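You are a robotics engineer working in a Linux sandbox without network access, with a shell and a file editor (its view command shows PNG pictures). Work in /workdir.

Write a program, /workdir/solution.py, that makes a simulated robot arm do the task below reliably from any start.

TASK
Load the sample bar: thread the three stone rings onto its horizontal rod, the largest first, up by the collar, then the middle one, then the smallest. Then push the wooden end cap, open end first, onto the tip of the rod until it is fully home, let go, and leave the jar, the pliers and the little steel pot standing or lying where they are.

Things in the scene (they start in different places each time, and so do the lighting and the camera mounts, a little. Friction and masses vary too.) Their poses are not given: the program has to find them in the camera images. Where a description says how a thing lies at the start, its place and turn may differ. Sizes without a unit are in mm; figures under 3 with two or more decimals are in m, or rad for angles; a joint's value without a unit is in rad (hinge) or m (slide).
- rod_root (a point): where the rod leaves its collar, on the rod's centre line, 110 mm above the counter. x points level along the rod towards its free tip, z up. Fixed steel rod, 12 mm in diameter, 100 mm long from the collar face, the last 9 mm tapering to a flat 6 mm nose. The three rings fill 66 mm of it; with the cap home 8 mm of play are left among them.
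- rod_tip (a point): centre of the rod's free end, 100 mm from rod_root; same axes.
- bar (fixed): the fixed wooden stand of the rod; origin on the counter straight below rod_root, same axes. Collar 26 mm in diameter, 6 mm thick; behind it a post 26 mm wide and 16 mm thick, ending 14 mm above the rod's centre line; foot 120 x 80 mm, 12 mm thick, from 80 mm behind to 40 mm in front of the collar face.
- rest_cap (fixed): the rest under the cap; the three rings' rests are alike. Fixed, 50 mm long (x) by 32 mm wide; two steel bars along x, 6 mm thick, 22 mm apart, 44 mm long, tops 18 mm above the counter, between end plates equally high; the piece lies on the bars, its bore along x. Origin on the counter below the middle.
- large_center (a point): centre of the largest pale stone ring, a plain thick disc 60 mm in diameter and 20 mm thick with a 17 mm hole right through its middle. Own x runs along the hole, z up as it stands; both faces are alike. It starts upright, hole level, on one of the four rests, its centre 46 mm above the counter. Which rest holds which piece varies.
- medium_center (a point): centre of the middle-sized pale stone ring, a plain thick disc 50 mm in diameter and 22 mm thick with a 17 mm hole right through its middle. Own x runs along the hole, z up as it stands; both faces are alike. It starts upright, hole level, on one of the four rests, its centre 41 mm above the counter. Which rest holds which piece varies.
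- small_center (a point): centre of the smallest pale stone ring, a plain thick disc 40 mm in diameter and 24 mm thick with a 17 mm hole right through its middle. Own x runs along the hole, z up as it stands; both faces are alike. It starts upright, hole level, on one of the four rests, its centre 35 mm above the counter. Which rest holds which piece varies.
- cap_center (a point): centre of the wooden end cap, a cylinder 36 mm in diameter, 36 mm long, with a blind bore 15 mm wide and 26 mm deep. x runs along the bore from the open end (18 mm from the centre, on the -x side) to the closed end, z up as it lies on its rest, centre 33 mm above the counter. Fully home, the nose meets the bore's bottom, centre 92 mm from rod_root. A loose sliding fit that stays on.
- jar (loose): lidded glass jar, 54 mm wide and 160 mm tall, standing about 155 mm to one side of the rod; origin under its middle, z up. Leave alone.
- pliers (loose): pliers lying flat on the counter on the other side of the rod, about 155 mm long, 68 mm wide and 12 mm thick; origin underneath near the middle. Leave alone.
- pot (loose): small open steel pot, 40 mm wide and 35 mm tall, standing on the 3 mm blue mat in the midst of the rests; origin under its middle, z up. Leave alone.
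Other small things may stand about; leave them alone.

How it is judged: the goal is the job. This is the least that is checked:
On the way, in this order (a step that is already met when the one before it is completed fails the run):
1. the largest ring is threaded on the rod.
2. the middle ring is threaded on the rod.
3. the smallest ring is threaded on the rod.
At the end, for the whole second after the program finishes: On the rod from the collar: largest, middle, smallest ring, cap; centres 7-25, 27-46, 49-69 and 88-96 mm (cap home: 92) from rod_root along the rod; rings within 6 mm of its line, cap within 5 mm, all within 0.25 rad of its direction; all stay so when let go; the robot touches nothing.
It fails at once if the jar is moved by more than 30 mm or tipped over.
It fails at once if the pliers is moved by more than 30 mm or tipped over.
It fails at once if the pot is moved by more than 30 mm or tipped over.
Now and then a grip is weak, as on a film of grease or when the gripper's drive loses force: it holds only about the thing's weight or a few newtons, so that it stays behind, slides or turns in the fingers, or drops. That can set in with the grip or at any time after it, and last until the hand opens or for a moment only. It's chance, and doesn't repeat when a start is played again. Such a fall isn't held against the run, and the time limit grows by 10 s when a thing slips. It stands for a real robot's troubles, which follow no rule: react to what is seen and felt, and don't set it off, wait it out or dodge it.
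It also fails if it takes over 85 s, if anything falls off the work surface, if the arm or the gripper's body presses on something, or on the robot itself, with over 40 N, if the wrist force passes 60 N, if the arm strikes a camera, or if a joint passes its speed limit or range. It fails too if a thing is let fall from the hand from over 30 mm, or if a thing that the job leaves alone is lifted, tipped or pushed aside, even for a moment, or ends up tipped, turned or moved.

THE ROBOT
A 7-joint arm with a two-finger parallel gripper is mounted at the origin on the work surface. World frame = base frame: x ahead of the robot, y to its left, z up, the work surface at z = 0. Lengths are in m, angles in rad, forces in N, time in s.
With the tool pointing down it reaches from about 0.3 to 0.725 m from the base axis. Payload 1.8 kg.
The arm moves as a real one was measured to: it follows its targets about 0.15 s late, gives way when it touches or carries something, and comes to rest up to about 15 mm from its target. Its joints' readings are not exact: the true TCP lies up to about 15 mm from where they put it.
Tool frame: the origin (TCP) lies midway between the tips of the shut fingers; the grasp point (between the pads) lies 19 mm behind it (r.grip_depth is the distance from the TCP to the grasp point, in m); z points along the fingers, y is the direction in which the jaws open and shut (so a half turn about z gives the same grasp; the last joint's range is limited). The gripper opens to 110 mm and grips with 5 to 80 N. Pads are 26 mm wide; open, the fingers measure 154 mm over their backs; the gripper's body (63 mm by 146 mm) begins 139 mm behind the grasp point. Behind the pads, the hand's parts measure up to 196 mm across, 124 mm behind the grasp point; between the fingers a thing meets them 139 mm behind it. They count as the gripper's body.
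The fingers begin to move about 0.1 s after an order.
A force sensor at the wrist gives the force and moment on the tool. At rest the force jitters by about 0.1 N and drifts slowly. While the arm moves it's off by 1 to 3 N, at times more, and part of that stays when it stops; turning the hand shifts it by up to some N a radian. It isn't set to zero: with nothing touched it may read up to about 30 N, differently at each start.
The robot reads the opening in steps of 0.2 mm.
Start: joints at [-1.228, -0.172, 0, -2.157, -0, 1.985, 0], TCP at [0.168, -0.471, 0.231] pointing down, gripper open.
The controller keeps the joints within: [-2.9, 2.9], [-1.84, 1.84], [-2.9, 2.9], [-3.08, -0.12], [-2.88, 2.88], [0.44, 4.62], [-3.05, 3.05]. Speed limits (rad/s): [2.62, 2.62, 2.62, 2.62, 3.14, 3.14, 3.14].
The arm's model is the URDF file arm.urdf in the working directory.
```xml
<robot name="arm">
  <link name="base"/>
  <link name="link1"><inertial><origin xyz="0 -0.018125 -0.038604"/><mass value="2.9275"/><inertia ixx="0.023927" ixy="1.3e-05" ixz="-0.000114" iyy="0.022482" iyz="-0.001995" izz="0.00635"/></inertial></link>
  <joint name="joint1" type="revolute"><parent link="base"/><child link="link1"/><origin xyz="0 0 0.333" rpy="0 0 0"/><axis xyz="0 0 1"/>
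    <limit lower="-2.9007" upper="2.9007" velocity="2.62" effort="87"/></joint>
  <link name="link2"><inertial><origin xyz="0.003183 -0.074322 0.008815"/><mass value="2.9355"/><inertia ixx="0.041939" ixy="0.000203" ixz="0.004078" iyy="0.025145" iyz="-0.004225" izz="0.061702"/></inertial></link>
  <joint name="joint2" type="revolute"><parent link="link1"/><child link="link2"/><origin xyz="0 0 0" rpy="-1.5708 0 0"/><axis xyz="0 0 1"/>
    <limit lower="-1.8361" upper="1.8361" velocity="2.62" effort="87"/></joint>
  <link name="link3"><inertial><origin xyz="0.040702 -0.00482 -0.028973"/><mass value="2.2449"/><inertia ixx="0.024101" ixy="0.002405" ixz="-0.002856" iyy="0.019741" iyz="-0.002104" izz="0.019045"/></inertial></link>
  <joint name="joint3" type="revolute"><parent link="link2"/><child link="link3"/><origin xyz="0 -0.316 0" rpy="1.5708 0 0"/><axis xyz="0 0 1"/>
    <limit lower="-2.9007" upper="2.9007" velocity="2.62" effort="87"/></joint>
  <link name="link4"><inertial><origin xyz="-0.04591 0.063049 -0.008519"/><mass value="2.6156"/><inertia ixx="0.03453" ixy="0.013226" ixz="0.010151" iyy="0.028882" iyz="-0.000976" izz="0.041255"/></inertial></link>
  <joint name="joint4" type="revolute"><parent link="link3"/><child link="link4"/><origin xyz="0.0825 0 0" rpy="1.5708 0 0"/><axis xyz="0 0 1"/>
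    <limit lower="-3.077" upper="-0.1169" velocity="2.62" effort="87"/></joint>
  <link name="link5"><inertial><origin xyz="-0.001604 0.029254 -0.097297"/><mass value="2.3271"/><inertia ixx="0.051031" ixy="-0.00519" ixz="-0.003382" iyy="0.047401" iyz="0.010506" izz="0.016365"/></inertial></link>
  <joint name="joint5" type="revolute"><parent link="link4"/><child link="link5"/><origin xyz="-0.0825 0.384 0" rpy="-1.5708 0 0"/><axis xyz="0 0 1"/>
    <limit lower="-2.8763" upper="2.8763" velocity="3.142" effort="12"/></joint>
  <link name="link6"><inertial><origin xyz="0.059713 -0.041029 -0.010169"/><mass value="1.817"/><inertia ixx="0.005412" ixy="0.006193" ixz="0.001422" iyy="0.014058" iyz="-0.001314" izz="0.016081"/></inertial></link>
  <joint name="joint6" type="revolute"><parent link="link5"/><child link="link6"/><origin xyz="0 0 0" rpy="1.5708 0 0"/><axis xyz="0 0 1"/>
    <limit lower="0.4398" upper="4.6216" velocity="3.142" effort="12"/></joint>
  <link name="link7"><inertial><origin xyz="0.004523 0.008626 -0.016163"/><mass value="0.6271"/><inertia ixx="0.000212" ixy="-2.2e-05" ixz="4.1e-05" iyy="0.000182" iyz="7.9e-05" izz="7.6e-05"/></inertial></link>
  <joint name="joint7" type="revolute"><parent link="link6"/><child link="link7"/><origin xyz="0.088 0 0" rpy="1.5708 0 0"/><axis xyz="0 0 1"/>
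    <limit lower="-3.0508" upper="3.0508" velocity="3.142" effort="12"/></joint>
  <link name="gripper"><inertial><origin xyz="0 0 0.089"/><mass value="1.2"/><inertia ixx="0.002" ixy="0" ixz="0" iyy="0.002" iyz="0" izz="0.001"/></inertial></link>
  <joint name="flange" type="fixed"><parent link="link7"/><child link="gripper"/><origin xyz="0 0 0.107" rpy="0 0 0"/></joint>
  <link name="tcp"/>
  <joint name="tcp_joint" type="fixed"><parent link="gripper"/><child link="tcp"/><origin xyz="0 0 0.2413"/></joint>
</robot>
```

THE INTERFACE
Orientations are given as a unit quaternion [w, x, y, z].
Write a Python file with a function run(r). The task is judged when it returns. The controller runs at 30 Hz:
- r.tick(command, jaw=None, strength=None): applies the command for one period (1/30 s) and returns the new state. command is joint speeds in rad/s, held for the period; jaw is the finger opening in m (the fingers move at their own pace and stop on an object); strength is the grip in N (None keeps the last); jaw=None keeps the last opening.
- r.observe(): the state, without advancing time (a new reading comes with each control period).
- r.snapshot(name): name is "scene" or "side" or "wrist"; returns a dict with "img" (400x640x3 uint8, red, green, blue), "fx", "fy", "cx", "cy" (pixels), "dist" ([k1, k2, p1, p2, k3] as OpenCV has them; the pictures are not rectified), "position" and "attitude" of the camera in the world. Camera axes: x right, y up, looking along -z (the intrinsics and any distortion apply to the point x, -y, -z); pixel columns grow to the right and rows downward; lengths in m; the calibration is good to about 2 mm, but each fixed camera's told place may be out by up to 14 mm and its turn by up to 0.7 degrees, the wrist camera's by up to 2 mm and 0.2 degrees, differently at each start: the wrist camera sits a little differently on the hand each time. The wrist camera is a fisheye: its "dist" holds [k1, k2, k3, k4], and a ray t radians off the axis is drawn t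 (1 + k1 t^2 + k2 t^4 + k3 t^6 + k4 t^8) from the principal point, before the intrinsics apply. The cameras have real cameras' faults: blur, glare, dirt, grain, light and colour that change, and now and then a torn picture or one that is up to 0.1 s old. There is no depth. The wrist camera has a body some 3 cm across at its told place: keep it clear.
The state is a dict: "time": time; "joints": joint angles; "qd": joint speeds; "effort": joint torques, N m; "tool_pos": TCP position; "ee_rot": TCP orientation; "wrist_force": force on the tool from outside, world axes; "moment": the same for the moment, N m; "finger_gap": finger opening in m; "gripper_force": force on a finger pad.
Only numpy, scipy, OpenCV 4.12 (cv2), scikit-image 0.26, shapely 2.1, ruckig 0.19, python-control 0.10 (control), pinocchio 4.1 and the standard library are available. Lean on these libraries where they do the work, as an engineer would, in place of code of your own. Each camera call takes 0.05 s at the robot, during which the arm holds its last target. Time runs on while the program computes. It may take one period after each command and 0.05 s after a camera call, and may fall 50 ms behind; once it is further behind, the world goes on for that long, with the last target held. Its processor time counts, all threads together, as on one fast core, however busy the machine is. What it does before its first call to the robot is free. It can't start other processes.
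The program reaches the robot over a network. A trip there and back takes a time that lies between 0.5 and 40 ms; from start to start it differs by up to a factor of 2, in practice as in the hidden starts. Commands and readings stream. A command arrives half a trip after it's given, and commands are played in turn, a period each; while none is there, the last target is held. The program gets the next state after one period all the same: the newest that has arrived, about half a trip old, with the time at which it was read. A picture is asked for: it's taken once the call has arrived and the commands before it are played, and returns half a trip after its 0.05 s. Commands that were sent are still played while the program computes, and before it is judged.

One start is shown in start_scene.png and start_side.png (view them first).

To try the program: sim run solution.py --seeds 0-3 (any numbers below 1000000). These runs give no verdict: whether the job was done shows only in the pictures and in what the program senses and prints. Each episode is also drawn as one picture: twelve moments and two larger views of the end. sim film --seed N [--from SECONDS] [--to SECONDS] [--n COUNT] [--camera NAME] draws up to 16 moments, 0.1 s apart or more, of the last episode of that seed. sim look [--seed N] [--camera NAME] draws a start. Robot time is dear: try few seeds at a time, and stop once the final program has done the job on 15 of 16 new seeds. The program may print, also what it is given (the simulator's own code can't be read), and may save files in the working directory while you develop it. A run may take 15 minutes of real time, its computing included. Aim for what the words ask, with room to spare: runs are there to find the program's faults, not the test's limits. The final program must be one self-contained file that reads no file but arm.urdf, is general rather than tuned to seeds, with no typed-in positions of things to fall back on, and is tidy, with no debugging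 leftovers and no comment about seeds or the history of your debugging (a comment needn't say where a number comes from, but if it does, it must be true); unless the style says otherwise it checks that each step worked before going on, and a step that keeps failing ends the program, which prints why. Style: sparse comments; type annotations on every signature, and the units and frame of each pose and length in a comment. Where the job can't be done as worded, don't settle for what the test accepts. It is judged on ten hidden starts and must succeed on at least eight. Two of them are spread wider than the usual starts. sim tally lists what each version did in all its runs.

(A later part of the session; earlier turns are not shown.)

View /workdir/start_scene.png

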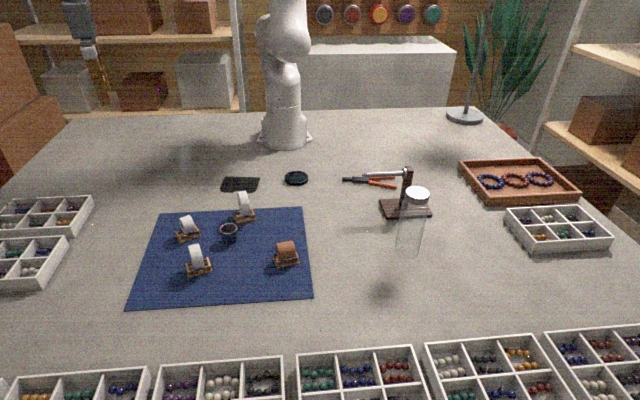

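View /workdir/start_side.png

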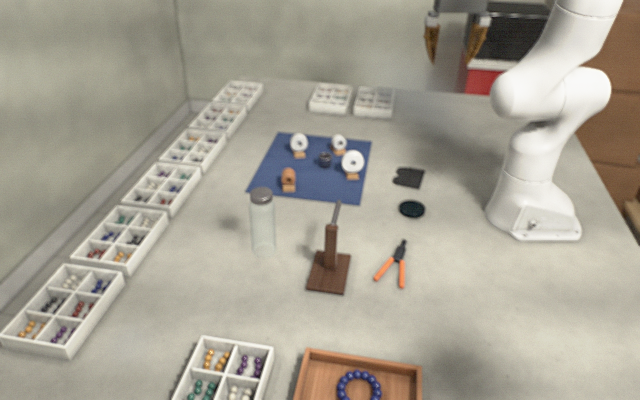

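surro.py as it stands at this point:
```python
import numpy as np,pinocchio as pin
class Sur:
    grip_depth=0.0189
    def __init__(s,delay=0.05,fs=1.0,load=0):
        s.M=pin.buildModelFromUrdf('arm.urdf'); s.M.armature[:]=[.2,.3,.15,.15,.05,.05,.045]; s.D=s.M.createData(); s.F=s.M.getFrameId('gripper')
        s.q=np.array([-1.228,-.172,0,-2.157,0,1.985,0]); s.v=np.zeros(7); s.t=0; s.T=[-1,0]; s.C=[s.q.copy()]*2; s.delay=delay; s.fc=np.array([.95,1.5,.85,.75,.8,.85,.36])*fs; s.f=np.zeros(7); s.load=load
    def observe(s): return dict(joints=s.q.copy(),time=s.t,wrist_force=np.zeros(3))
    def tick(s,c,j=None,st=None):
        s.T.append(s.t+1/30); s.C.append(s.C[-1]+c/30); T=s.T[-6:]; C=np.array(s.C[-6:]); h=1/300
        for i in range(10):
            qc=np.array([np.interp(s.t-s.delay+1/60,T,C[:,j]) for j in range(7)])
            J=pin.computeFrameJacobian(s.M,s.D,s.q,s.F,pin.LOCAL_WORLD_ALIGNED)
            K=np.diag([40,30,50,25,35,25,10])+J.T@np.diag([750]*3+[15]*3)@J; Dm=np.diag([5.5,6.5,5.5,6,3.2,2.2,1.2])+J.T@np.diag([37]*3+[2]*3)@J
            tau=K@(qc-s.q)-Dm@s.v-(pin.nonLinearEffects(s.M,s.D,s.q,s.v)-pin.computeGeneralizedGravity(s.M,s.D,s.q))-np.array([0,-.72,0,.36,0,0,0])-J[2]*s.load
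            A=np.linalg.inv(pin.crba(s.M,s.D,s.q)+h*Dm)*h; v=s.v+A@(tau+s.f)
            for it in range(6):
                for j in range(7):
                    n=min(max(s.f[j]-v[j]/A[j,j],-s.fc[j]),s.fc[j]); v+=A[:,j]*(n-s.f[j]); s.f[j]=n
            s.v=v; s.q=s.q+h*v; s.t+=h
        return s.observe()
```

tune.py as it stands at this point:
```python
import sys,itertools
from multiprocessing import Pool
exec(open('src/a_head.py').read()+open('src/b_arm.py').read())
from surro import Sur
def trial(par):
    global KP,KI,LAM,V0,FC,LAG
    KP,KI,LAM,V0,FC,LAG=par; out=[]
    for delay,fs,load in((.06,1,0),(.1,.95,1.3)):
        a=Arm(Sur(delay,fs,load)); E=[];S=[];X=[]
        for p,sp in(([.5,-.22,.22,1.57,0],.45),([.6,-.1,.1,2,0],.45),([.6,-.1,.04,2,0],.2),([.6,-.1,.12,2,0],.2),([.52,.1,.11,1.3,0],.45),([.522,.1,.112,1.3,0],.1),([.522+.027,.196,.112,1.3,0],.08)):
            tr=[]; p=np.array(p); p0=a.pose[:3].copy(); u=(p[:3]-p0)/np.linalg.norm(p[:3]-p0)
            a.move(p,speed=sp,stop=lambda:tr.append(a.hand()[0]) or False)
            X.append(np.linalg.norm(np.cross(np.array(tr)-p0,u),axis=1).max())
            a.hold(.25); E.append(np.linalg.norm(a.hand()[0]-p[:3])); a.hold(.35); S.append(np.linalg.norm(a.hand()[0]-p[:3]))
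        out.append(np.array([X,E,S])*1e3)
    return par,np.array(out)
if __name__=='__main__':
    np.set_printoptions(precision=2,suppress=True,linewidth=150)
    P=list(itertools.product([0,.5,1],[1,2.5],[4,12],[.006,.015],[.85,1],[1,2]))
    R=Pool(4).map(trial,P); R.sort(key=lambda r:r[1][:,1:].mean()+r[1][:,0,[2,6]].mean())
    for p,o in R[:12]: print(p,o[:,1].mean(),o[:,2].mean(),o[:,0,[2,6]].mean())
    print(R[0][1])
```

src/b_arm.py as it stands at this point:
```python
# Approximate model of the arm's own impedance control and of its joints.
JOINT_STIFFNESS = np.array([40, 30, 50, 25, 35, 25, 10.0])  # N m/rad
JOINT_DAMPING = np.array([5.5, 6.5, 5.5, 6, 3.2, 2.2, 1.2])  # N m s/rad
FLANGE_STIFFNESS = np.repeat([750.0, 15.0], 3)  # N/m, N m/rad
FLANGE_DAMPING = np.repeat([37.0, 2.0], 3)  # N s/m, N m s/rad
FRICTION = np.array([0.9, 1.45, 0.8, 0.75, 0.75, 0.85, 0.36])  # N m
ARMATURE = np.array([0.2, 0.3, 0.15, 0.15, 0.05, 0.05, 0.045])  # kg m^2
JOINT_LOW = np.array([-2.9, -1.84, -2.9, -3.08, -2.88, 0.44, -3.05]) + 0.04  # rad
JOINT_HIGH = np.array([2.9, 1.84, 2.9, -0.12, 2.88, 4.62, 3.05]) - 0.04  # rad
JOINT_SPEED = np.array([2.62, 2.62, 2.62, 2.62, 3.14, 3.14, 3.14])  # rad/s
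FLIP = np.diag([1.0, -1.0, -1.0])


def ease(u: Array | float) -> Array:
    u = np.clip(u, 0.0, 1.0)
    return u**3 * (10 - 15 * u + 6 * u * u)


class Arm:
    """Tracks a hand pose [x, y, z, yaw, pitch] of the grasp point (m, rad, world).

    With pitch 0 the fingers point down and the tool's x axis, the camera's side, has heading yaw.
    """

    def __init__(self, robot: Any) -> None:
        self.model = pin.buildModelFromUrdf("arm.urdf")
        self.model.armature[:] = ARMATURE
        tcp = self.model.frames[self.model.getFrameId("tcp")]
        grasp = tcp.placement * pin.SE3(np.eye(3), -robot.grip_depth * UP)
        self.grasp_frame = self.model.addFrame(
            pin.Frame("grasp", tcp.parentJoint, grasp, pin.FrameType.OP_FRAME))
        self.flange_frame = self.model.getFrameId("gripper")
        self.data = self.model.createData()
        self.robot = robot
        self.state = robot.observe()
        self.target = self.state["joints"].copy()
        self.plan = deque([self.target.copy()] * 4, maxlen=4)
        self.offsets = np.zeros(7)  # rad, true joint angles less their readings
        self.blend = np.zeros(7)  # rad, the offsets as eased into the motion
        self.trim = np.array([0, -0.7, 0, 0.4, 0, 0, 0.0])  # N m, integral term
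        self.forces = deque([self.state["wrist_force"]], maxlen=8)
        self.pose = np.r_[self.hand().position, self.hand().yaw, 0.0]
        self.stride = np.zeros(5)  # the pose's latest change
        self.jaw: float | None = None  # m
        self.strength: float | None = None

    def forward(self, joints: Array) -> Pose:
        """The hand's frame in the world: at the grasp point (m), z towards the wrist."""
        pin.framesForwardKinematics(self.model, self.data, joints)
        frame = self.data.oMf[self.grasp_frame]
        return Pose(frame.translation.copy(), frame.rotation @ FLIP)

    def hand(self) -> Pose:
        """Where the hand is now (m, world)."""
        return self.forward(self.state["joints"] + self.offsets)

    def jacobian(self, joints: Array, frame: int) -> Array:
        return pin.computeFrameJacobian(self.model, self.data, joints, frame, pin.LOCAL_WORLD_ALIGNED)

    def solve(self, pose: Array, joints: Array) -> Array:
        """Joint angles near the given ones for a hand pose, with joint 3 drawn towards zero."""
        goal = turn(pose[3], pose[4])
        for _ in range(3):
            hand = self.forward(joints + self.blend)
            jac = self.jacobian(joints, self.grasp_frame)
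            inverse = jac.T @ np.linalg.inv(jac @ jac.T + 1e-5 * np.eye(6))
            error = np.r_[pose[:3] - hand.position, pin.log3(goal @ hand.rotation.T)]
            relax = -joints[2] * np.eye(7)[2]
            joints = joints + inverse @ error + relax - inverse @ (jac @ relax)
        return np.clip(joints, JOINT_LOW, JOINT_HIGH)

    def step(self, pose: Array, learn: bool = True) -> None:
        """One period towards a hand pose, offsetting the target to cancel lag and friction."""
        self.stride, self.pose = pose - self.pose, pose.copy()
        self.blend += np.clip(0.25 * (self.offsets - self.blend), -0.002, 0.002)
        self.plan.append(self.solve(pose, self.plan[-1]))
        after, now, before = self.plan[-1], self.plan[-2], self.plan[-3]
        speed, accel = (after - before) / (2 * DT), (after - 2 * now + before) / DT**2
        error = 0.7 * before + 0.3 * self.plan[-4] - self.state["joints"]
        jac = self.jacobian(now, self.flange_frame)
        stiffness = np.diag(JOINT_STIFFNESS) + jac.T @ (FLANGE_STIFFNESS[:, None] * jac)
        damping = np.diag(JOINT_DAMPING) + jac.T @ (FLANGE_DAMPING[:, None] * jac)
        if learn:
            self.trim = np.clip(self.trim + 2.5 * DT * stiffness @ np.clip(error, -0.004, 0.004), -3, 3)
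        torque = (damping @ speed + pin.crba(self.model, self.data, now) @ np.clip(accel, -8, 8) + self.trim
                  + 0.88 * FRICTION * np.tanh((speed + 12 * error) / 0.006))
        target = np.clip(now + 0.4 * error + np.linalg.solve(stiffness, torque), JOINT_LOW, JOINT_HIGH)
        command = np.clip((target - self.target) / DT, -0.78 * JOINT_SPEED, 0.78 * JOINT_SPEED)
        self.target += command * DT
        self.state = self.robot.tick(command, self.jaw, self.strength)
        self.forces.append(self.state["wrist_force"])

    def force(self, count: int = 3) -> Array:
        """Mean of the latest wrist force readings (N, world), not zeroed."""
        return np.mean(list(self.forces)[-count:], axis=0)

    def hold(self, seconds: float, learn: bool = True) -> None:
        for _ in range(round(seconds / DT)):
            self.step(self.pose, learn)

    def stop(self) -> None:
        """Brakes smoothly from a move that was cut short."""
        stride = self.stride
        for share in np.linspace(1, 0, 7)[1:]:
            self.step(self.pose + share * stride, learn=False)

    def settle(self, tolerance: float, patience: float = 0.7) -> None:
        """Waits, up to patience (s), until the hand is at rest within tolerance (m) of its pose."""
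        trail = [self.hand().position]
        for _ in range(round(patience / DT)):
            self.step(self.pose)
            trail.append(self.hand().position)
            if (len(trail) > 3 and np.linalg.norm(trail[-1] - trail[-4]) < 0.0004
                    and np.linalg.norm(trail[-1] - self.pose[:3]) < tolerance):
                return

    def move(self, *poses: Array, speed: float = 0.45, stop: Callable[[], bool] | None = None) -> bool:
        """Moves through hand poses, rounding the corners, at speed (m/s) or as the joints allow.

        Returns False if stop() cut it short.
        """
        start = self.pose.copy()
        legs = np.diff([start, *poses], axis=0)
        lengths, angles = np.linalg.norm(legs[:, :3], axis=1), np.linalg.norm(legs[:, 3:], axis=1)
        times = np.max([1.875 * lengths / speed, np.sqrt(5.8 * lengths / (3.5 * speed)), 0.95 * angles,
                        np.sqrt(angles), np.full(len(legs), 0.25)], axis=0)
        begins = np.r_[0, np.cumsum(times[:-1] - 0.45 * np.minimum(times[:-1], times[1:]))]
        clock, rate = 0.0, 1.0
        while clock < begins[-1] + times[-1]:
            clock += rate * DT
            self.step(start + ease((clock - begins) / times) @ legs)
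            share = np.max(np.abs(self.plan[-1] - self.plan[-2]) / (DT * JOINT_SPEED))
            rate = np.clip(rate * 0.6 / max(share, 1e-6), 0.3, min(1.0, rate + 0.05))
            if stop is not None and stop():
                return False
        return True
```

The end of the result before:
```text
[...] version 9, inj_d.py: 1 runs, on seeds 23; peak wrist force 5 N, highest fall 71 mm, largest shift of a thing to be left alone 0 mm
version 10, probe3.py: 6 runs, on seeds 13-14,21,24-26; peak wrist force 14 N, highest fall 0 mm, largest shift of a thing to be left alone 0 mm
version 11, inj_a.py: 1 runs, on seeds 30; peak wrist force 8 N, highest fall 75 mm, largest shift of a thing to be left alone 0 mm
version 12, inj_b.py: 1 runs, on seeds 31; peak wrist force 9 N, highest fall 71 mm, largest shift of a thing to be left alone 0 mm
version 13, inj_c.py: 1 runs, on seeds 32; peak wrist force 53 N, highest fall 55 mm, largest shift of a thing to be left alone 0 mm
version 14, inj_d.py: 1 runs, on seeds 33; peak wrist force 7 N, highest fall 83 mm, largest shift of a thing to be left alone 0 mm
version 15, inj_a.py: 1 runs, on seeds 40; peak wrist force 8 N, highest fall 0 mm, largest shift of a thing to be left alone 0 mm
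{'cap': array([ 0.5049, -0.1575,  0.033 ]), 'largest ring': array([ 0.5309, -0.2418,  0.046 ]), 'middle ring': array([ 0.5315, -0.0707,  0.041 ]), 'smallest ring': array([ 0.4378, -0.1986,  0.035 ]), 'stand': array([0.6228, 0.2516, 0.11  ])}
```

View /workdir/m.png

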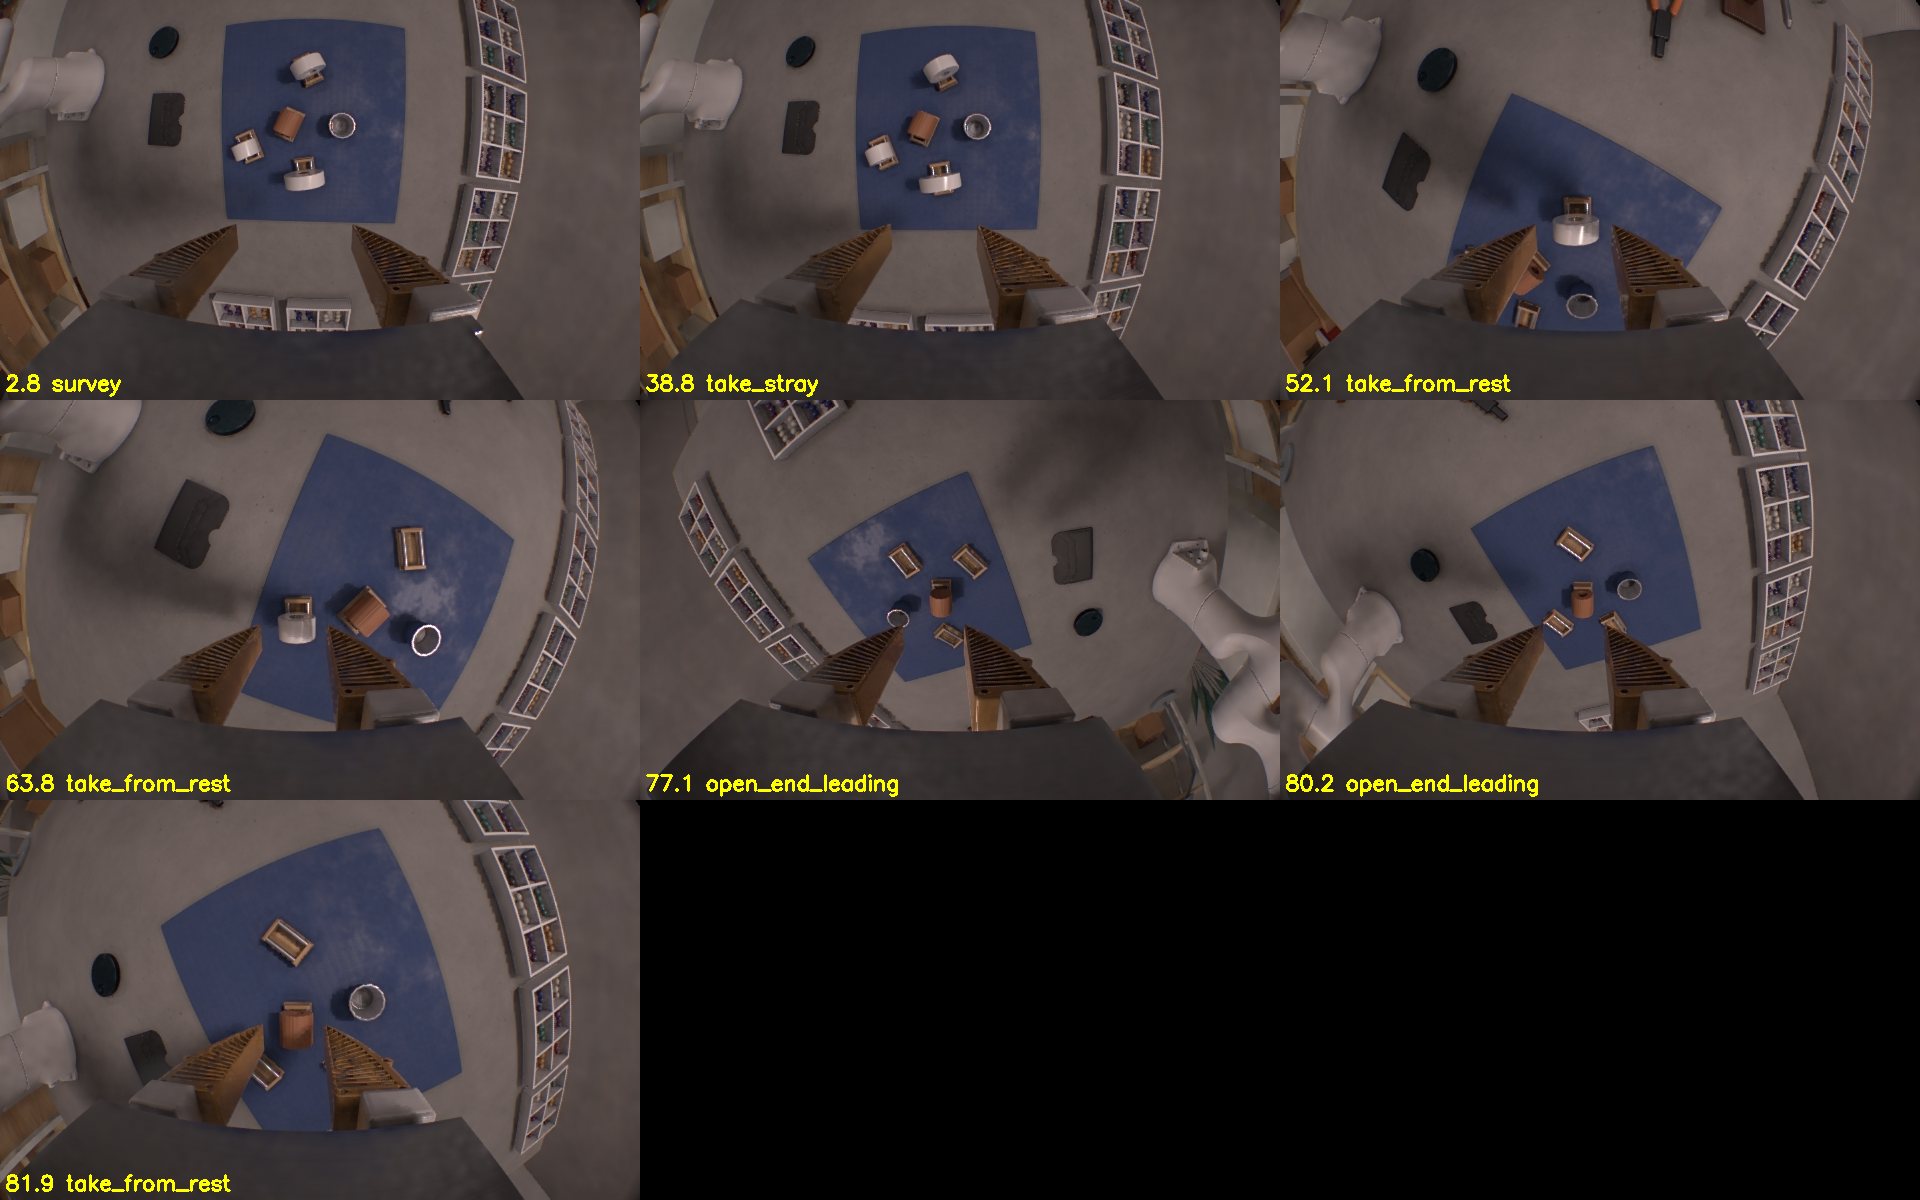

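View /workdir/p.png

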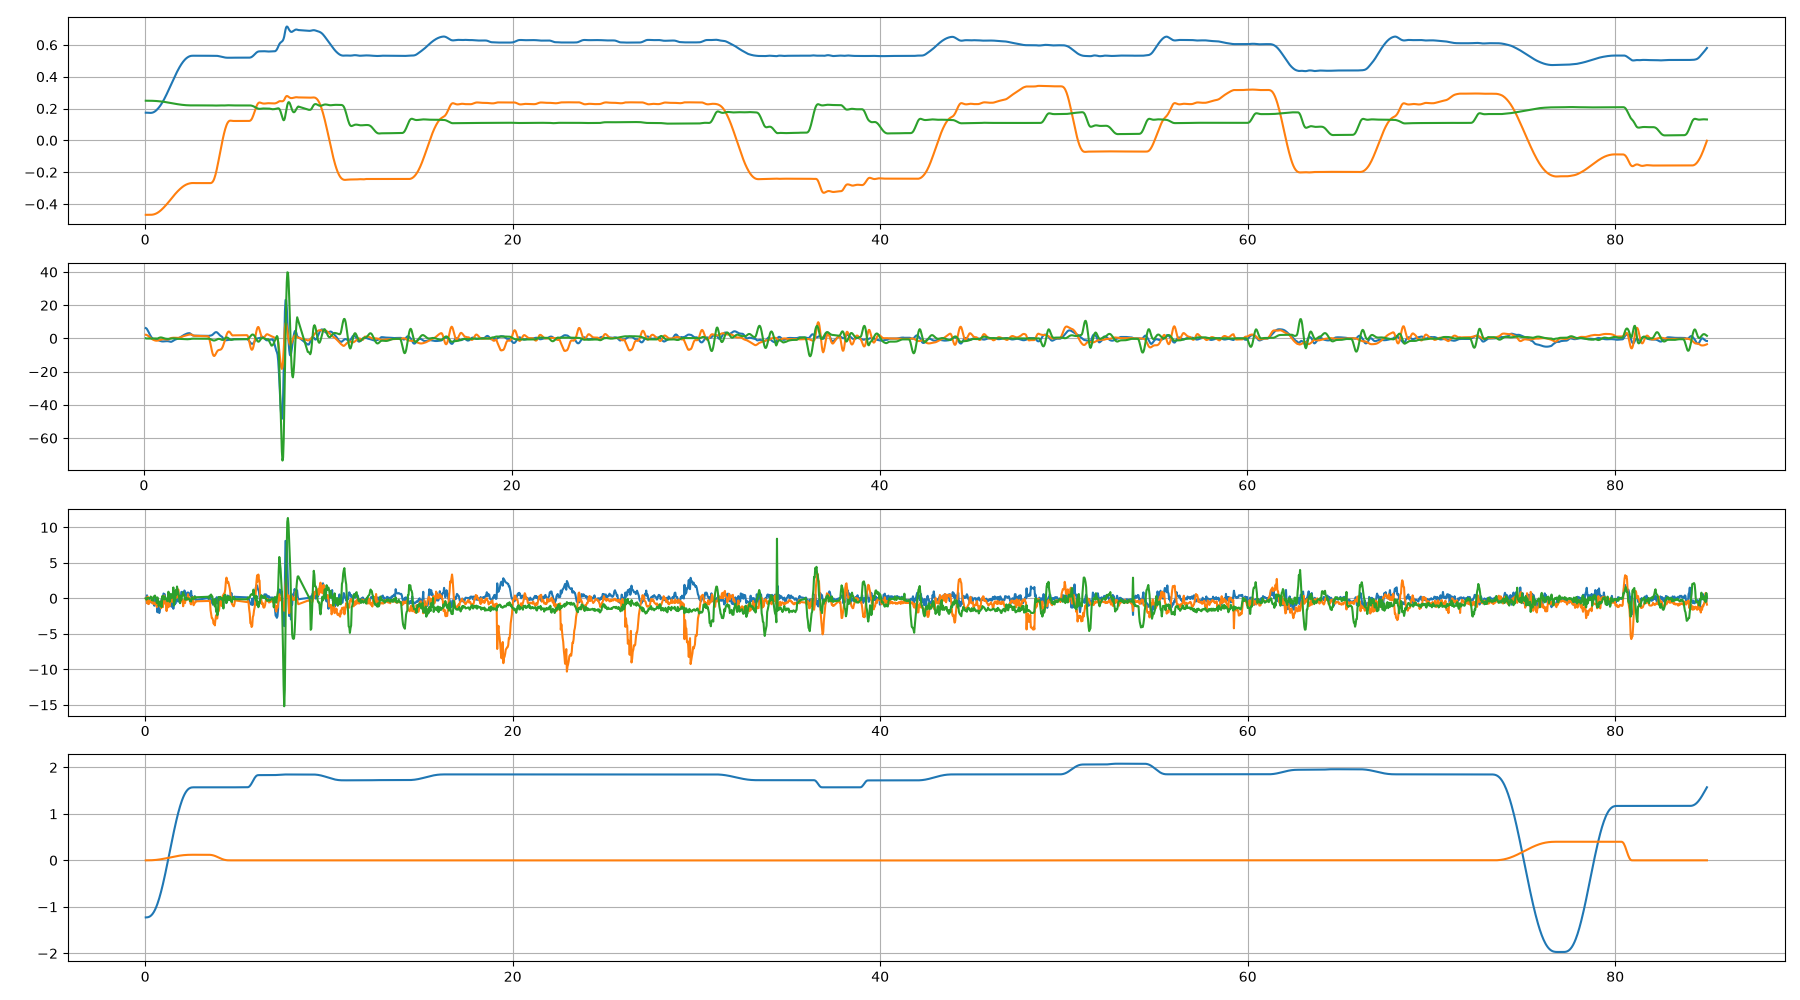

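```bash
cd /workdir; cp src/b_arm.py src/b_old.txt; python3 - <<'E'
def sub(s,a,b):
    assert a in s,a
    return s.replace(a,b)
a=open('src/b_arm.py').read()
a=sub(a,'''        command = np.clip((target - self.target) / DT, -0.78 * JOINT_SPEED, 0.78 * JOINT_SPEED)
''','''        command = (target - self.target) / DT
        command /= max(1.0, np.max(np.abs(command) / (0.78 * JOINT_SPEED)))
''')
a=sub(a,'''    def move(self''','''    def sweeps(self, start: Array, legs: Array) -> Array:
        """For each leg from a hand pose, the turn (rad) of the heavy joints at its most demanding stretch."""
        joints = [self.plan[-1]]
        for pose in start + np.cumsum(np.repeat(legs / 6, 6, axis=0), axis=0):
            joints.append(self.solve(pose, joints[-1]))
        return np.minimum(6 * np.abs(np.diff(joints, axis=0))[:, :4].reshape(len(legs), -1).max(axis=1), 3.0)

    def move(self''')
a=sub(a,"np.sqrt(angles), np.full(len(legs), 0.25)]","np.sqrt(angles), np.sqrt(SW * self.sweeps(start, legs)), np.full(len(legs), 0.25)]")
open('src/b_arm.py','w').write(a)
E
cat > t11.py <<'E'
import sys
from multiprocessing import Pool
from surro import Sur
H=open('src/a_head.py').read()
def trial(arg):
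    src,SW=arg; g={'SW':SW,'__name__':'__main__'}; exec(H+open(src).read(),g); np=g['np']; out=[]
    for A,B,sp in (([.56,.235,.2],[.695,.27,.2],.45),([.59,.28,.2],[.70,.31,.2],.45),([.70,.31,.2],[.5,-.2,.2],.55),([.5,.2,.18],[.66,-.3,.13],.55),([.66,-.3,.13],[.66,-.3,.08],.55),([.5,-.1,.22],[.5,-.1,.09],.55),([.42,.2,.2],[.56,.2,.2],.45),([.65,-.32,.22],[.65,-.32,.09],.55)):
        s=Sur(.075); a=g['Arm'](s); a.move(np.r_[A,1.6,0],speed=.25); a.hold(.4); tr=[]; t=s.t
        a.move(np.r_[B,1.6,0],speed=sp,stop=lambda:tr.append(a.hand().position) or False); t=s.t-t
        for i in range(12): a.hold(1/30); tr.append(a.hand().position)
        from shapely import LineString
        A,B=np.array(A),np.array(B); u=B-A; k=np.clip((np.array(tr)-A)@u/(u@u),0,1); out.append(f'{1e3*np.linalg.norm(tr-(A+k[:,None]*u),axis=1).max():5.1f}mm/{t:.2f}s')
    return arg,out
if __name__=='__main__':
    for r in Pool(4).map(trial,[('src/b_old.txt',0),('src/b_arm.py',1.),('src/b_arm.py',1.6),('src/b_arm.py',2.4)]): print(r[0],*r[1])
E
OMP_NUM_THREADS=1 OPENBLAS_NUM_THREADS=1 python3 t11.py
```

```text
('src/b_old.txt', 0)   4.4mm/0.77s  12.7mm/0.73s   5.6mm/1.90s   4.5mm/1.80s   7.2mm/0.40s   8.0mm/0.63s   5.8mm/0.73s   8.1mm/0.63s
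('src/b_arm.py', 1.0)   2.3mm/1.07s   2.3mm/1.13s   5.6mm/1.90s   4.5mm/1.80s   7.2mm/0.40s   8.0mm/0.63s   5.8mm/0.73s   8.1mm/0.63s
('src/b_arm.py', 1.6)   2.3mm/1.33s   2.6mm/1.43s   5.9mm/2.20s   4.5mm/1.80s   7.2mm/0.40s   8.0mm/0.63s   4.2mm/0.93s   5.4mm/0.70s
('src/b_arm.py', 2.4)   2.5mm/1.63s   2.8mm/1.73s   6.1mm/2.70s   4.3mm/2.10s   7.2mm/0.40s   5.6mm/0.77s   3.6mm/1.13s   2.0mm/0.87s
```

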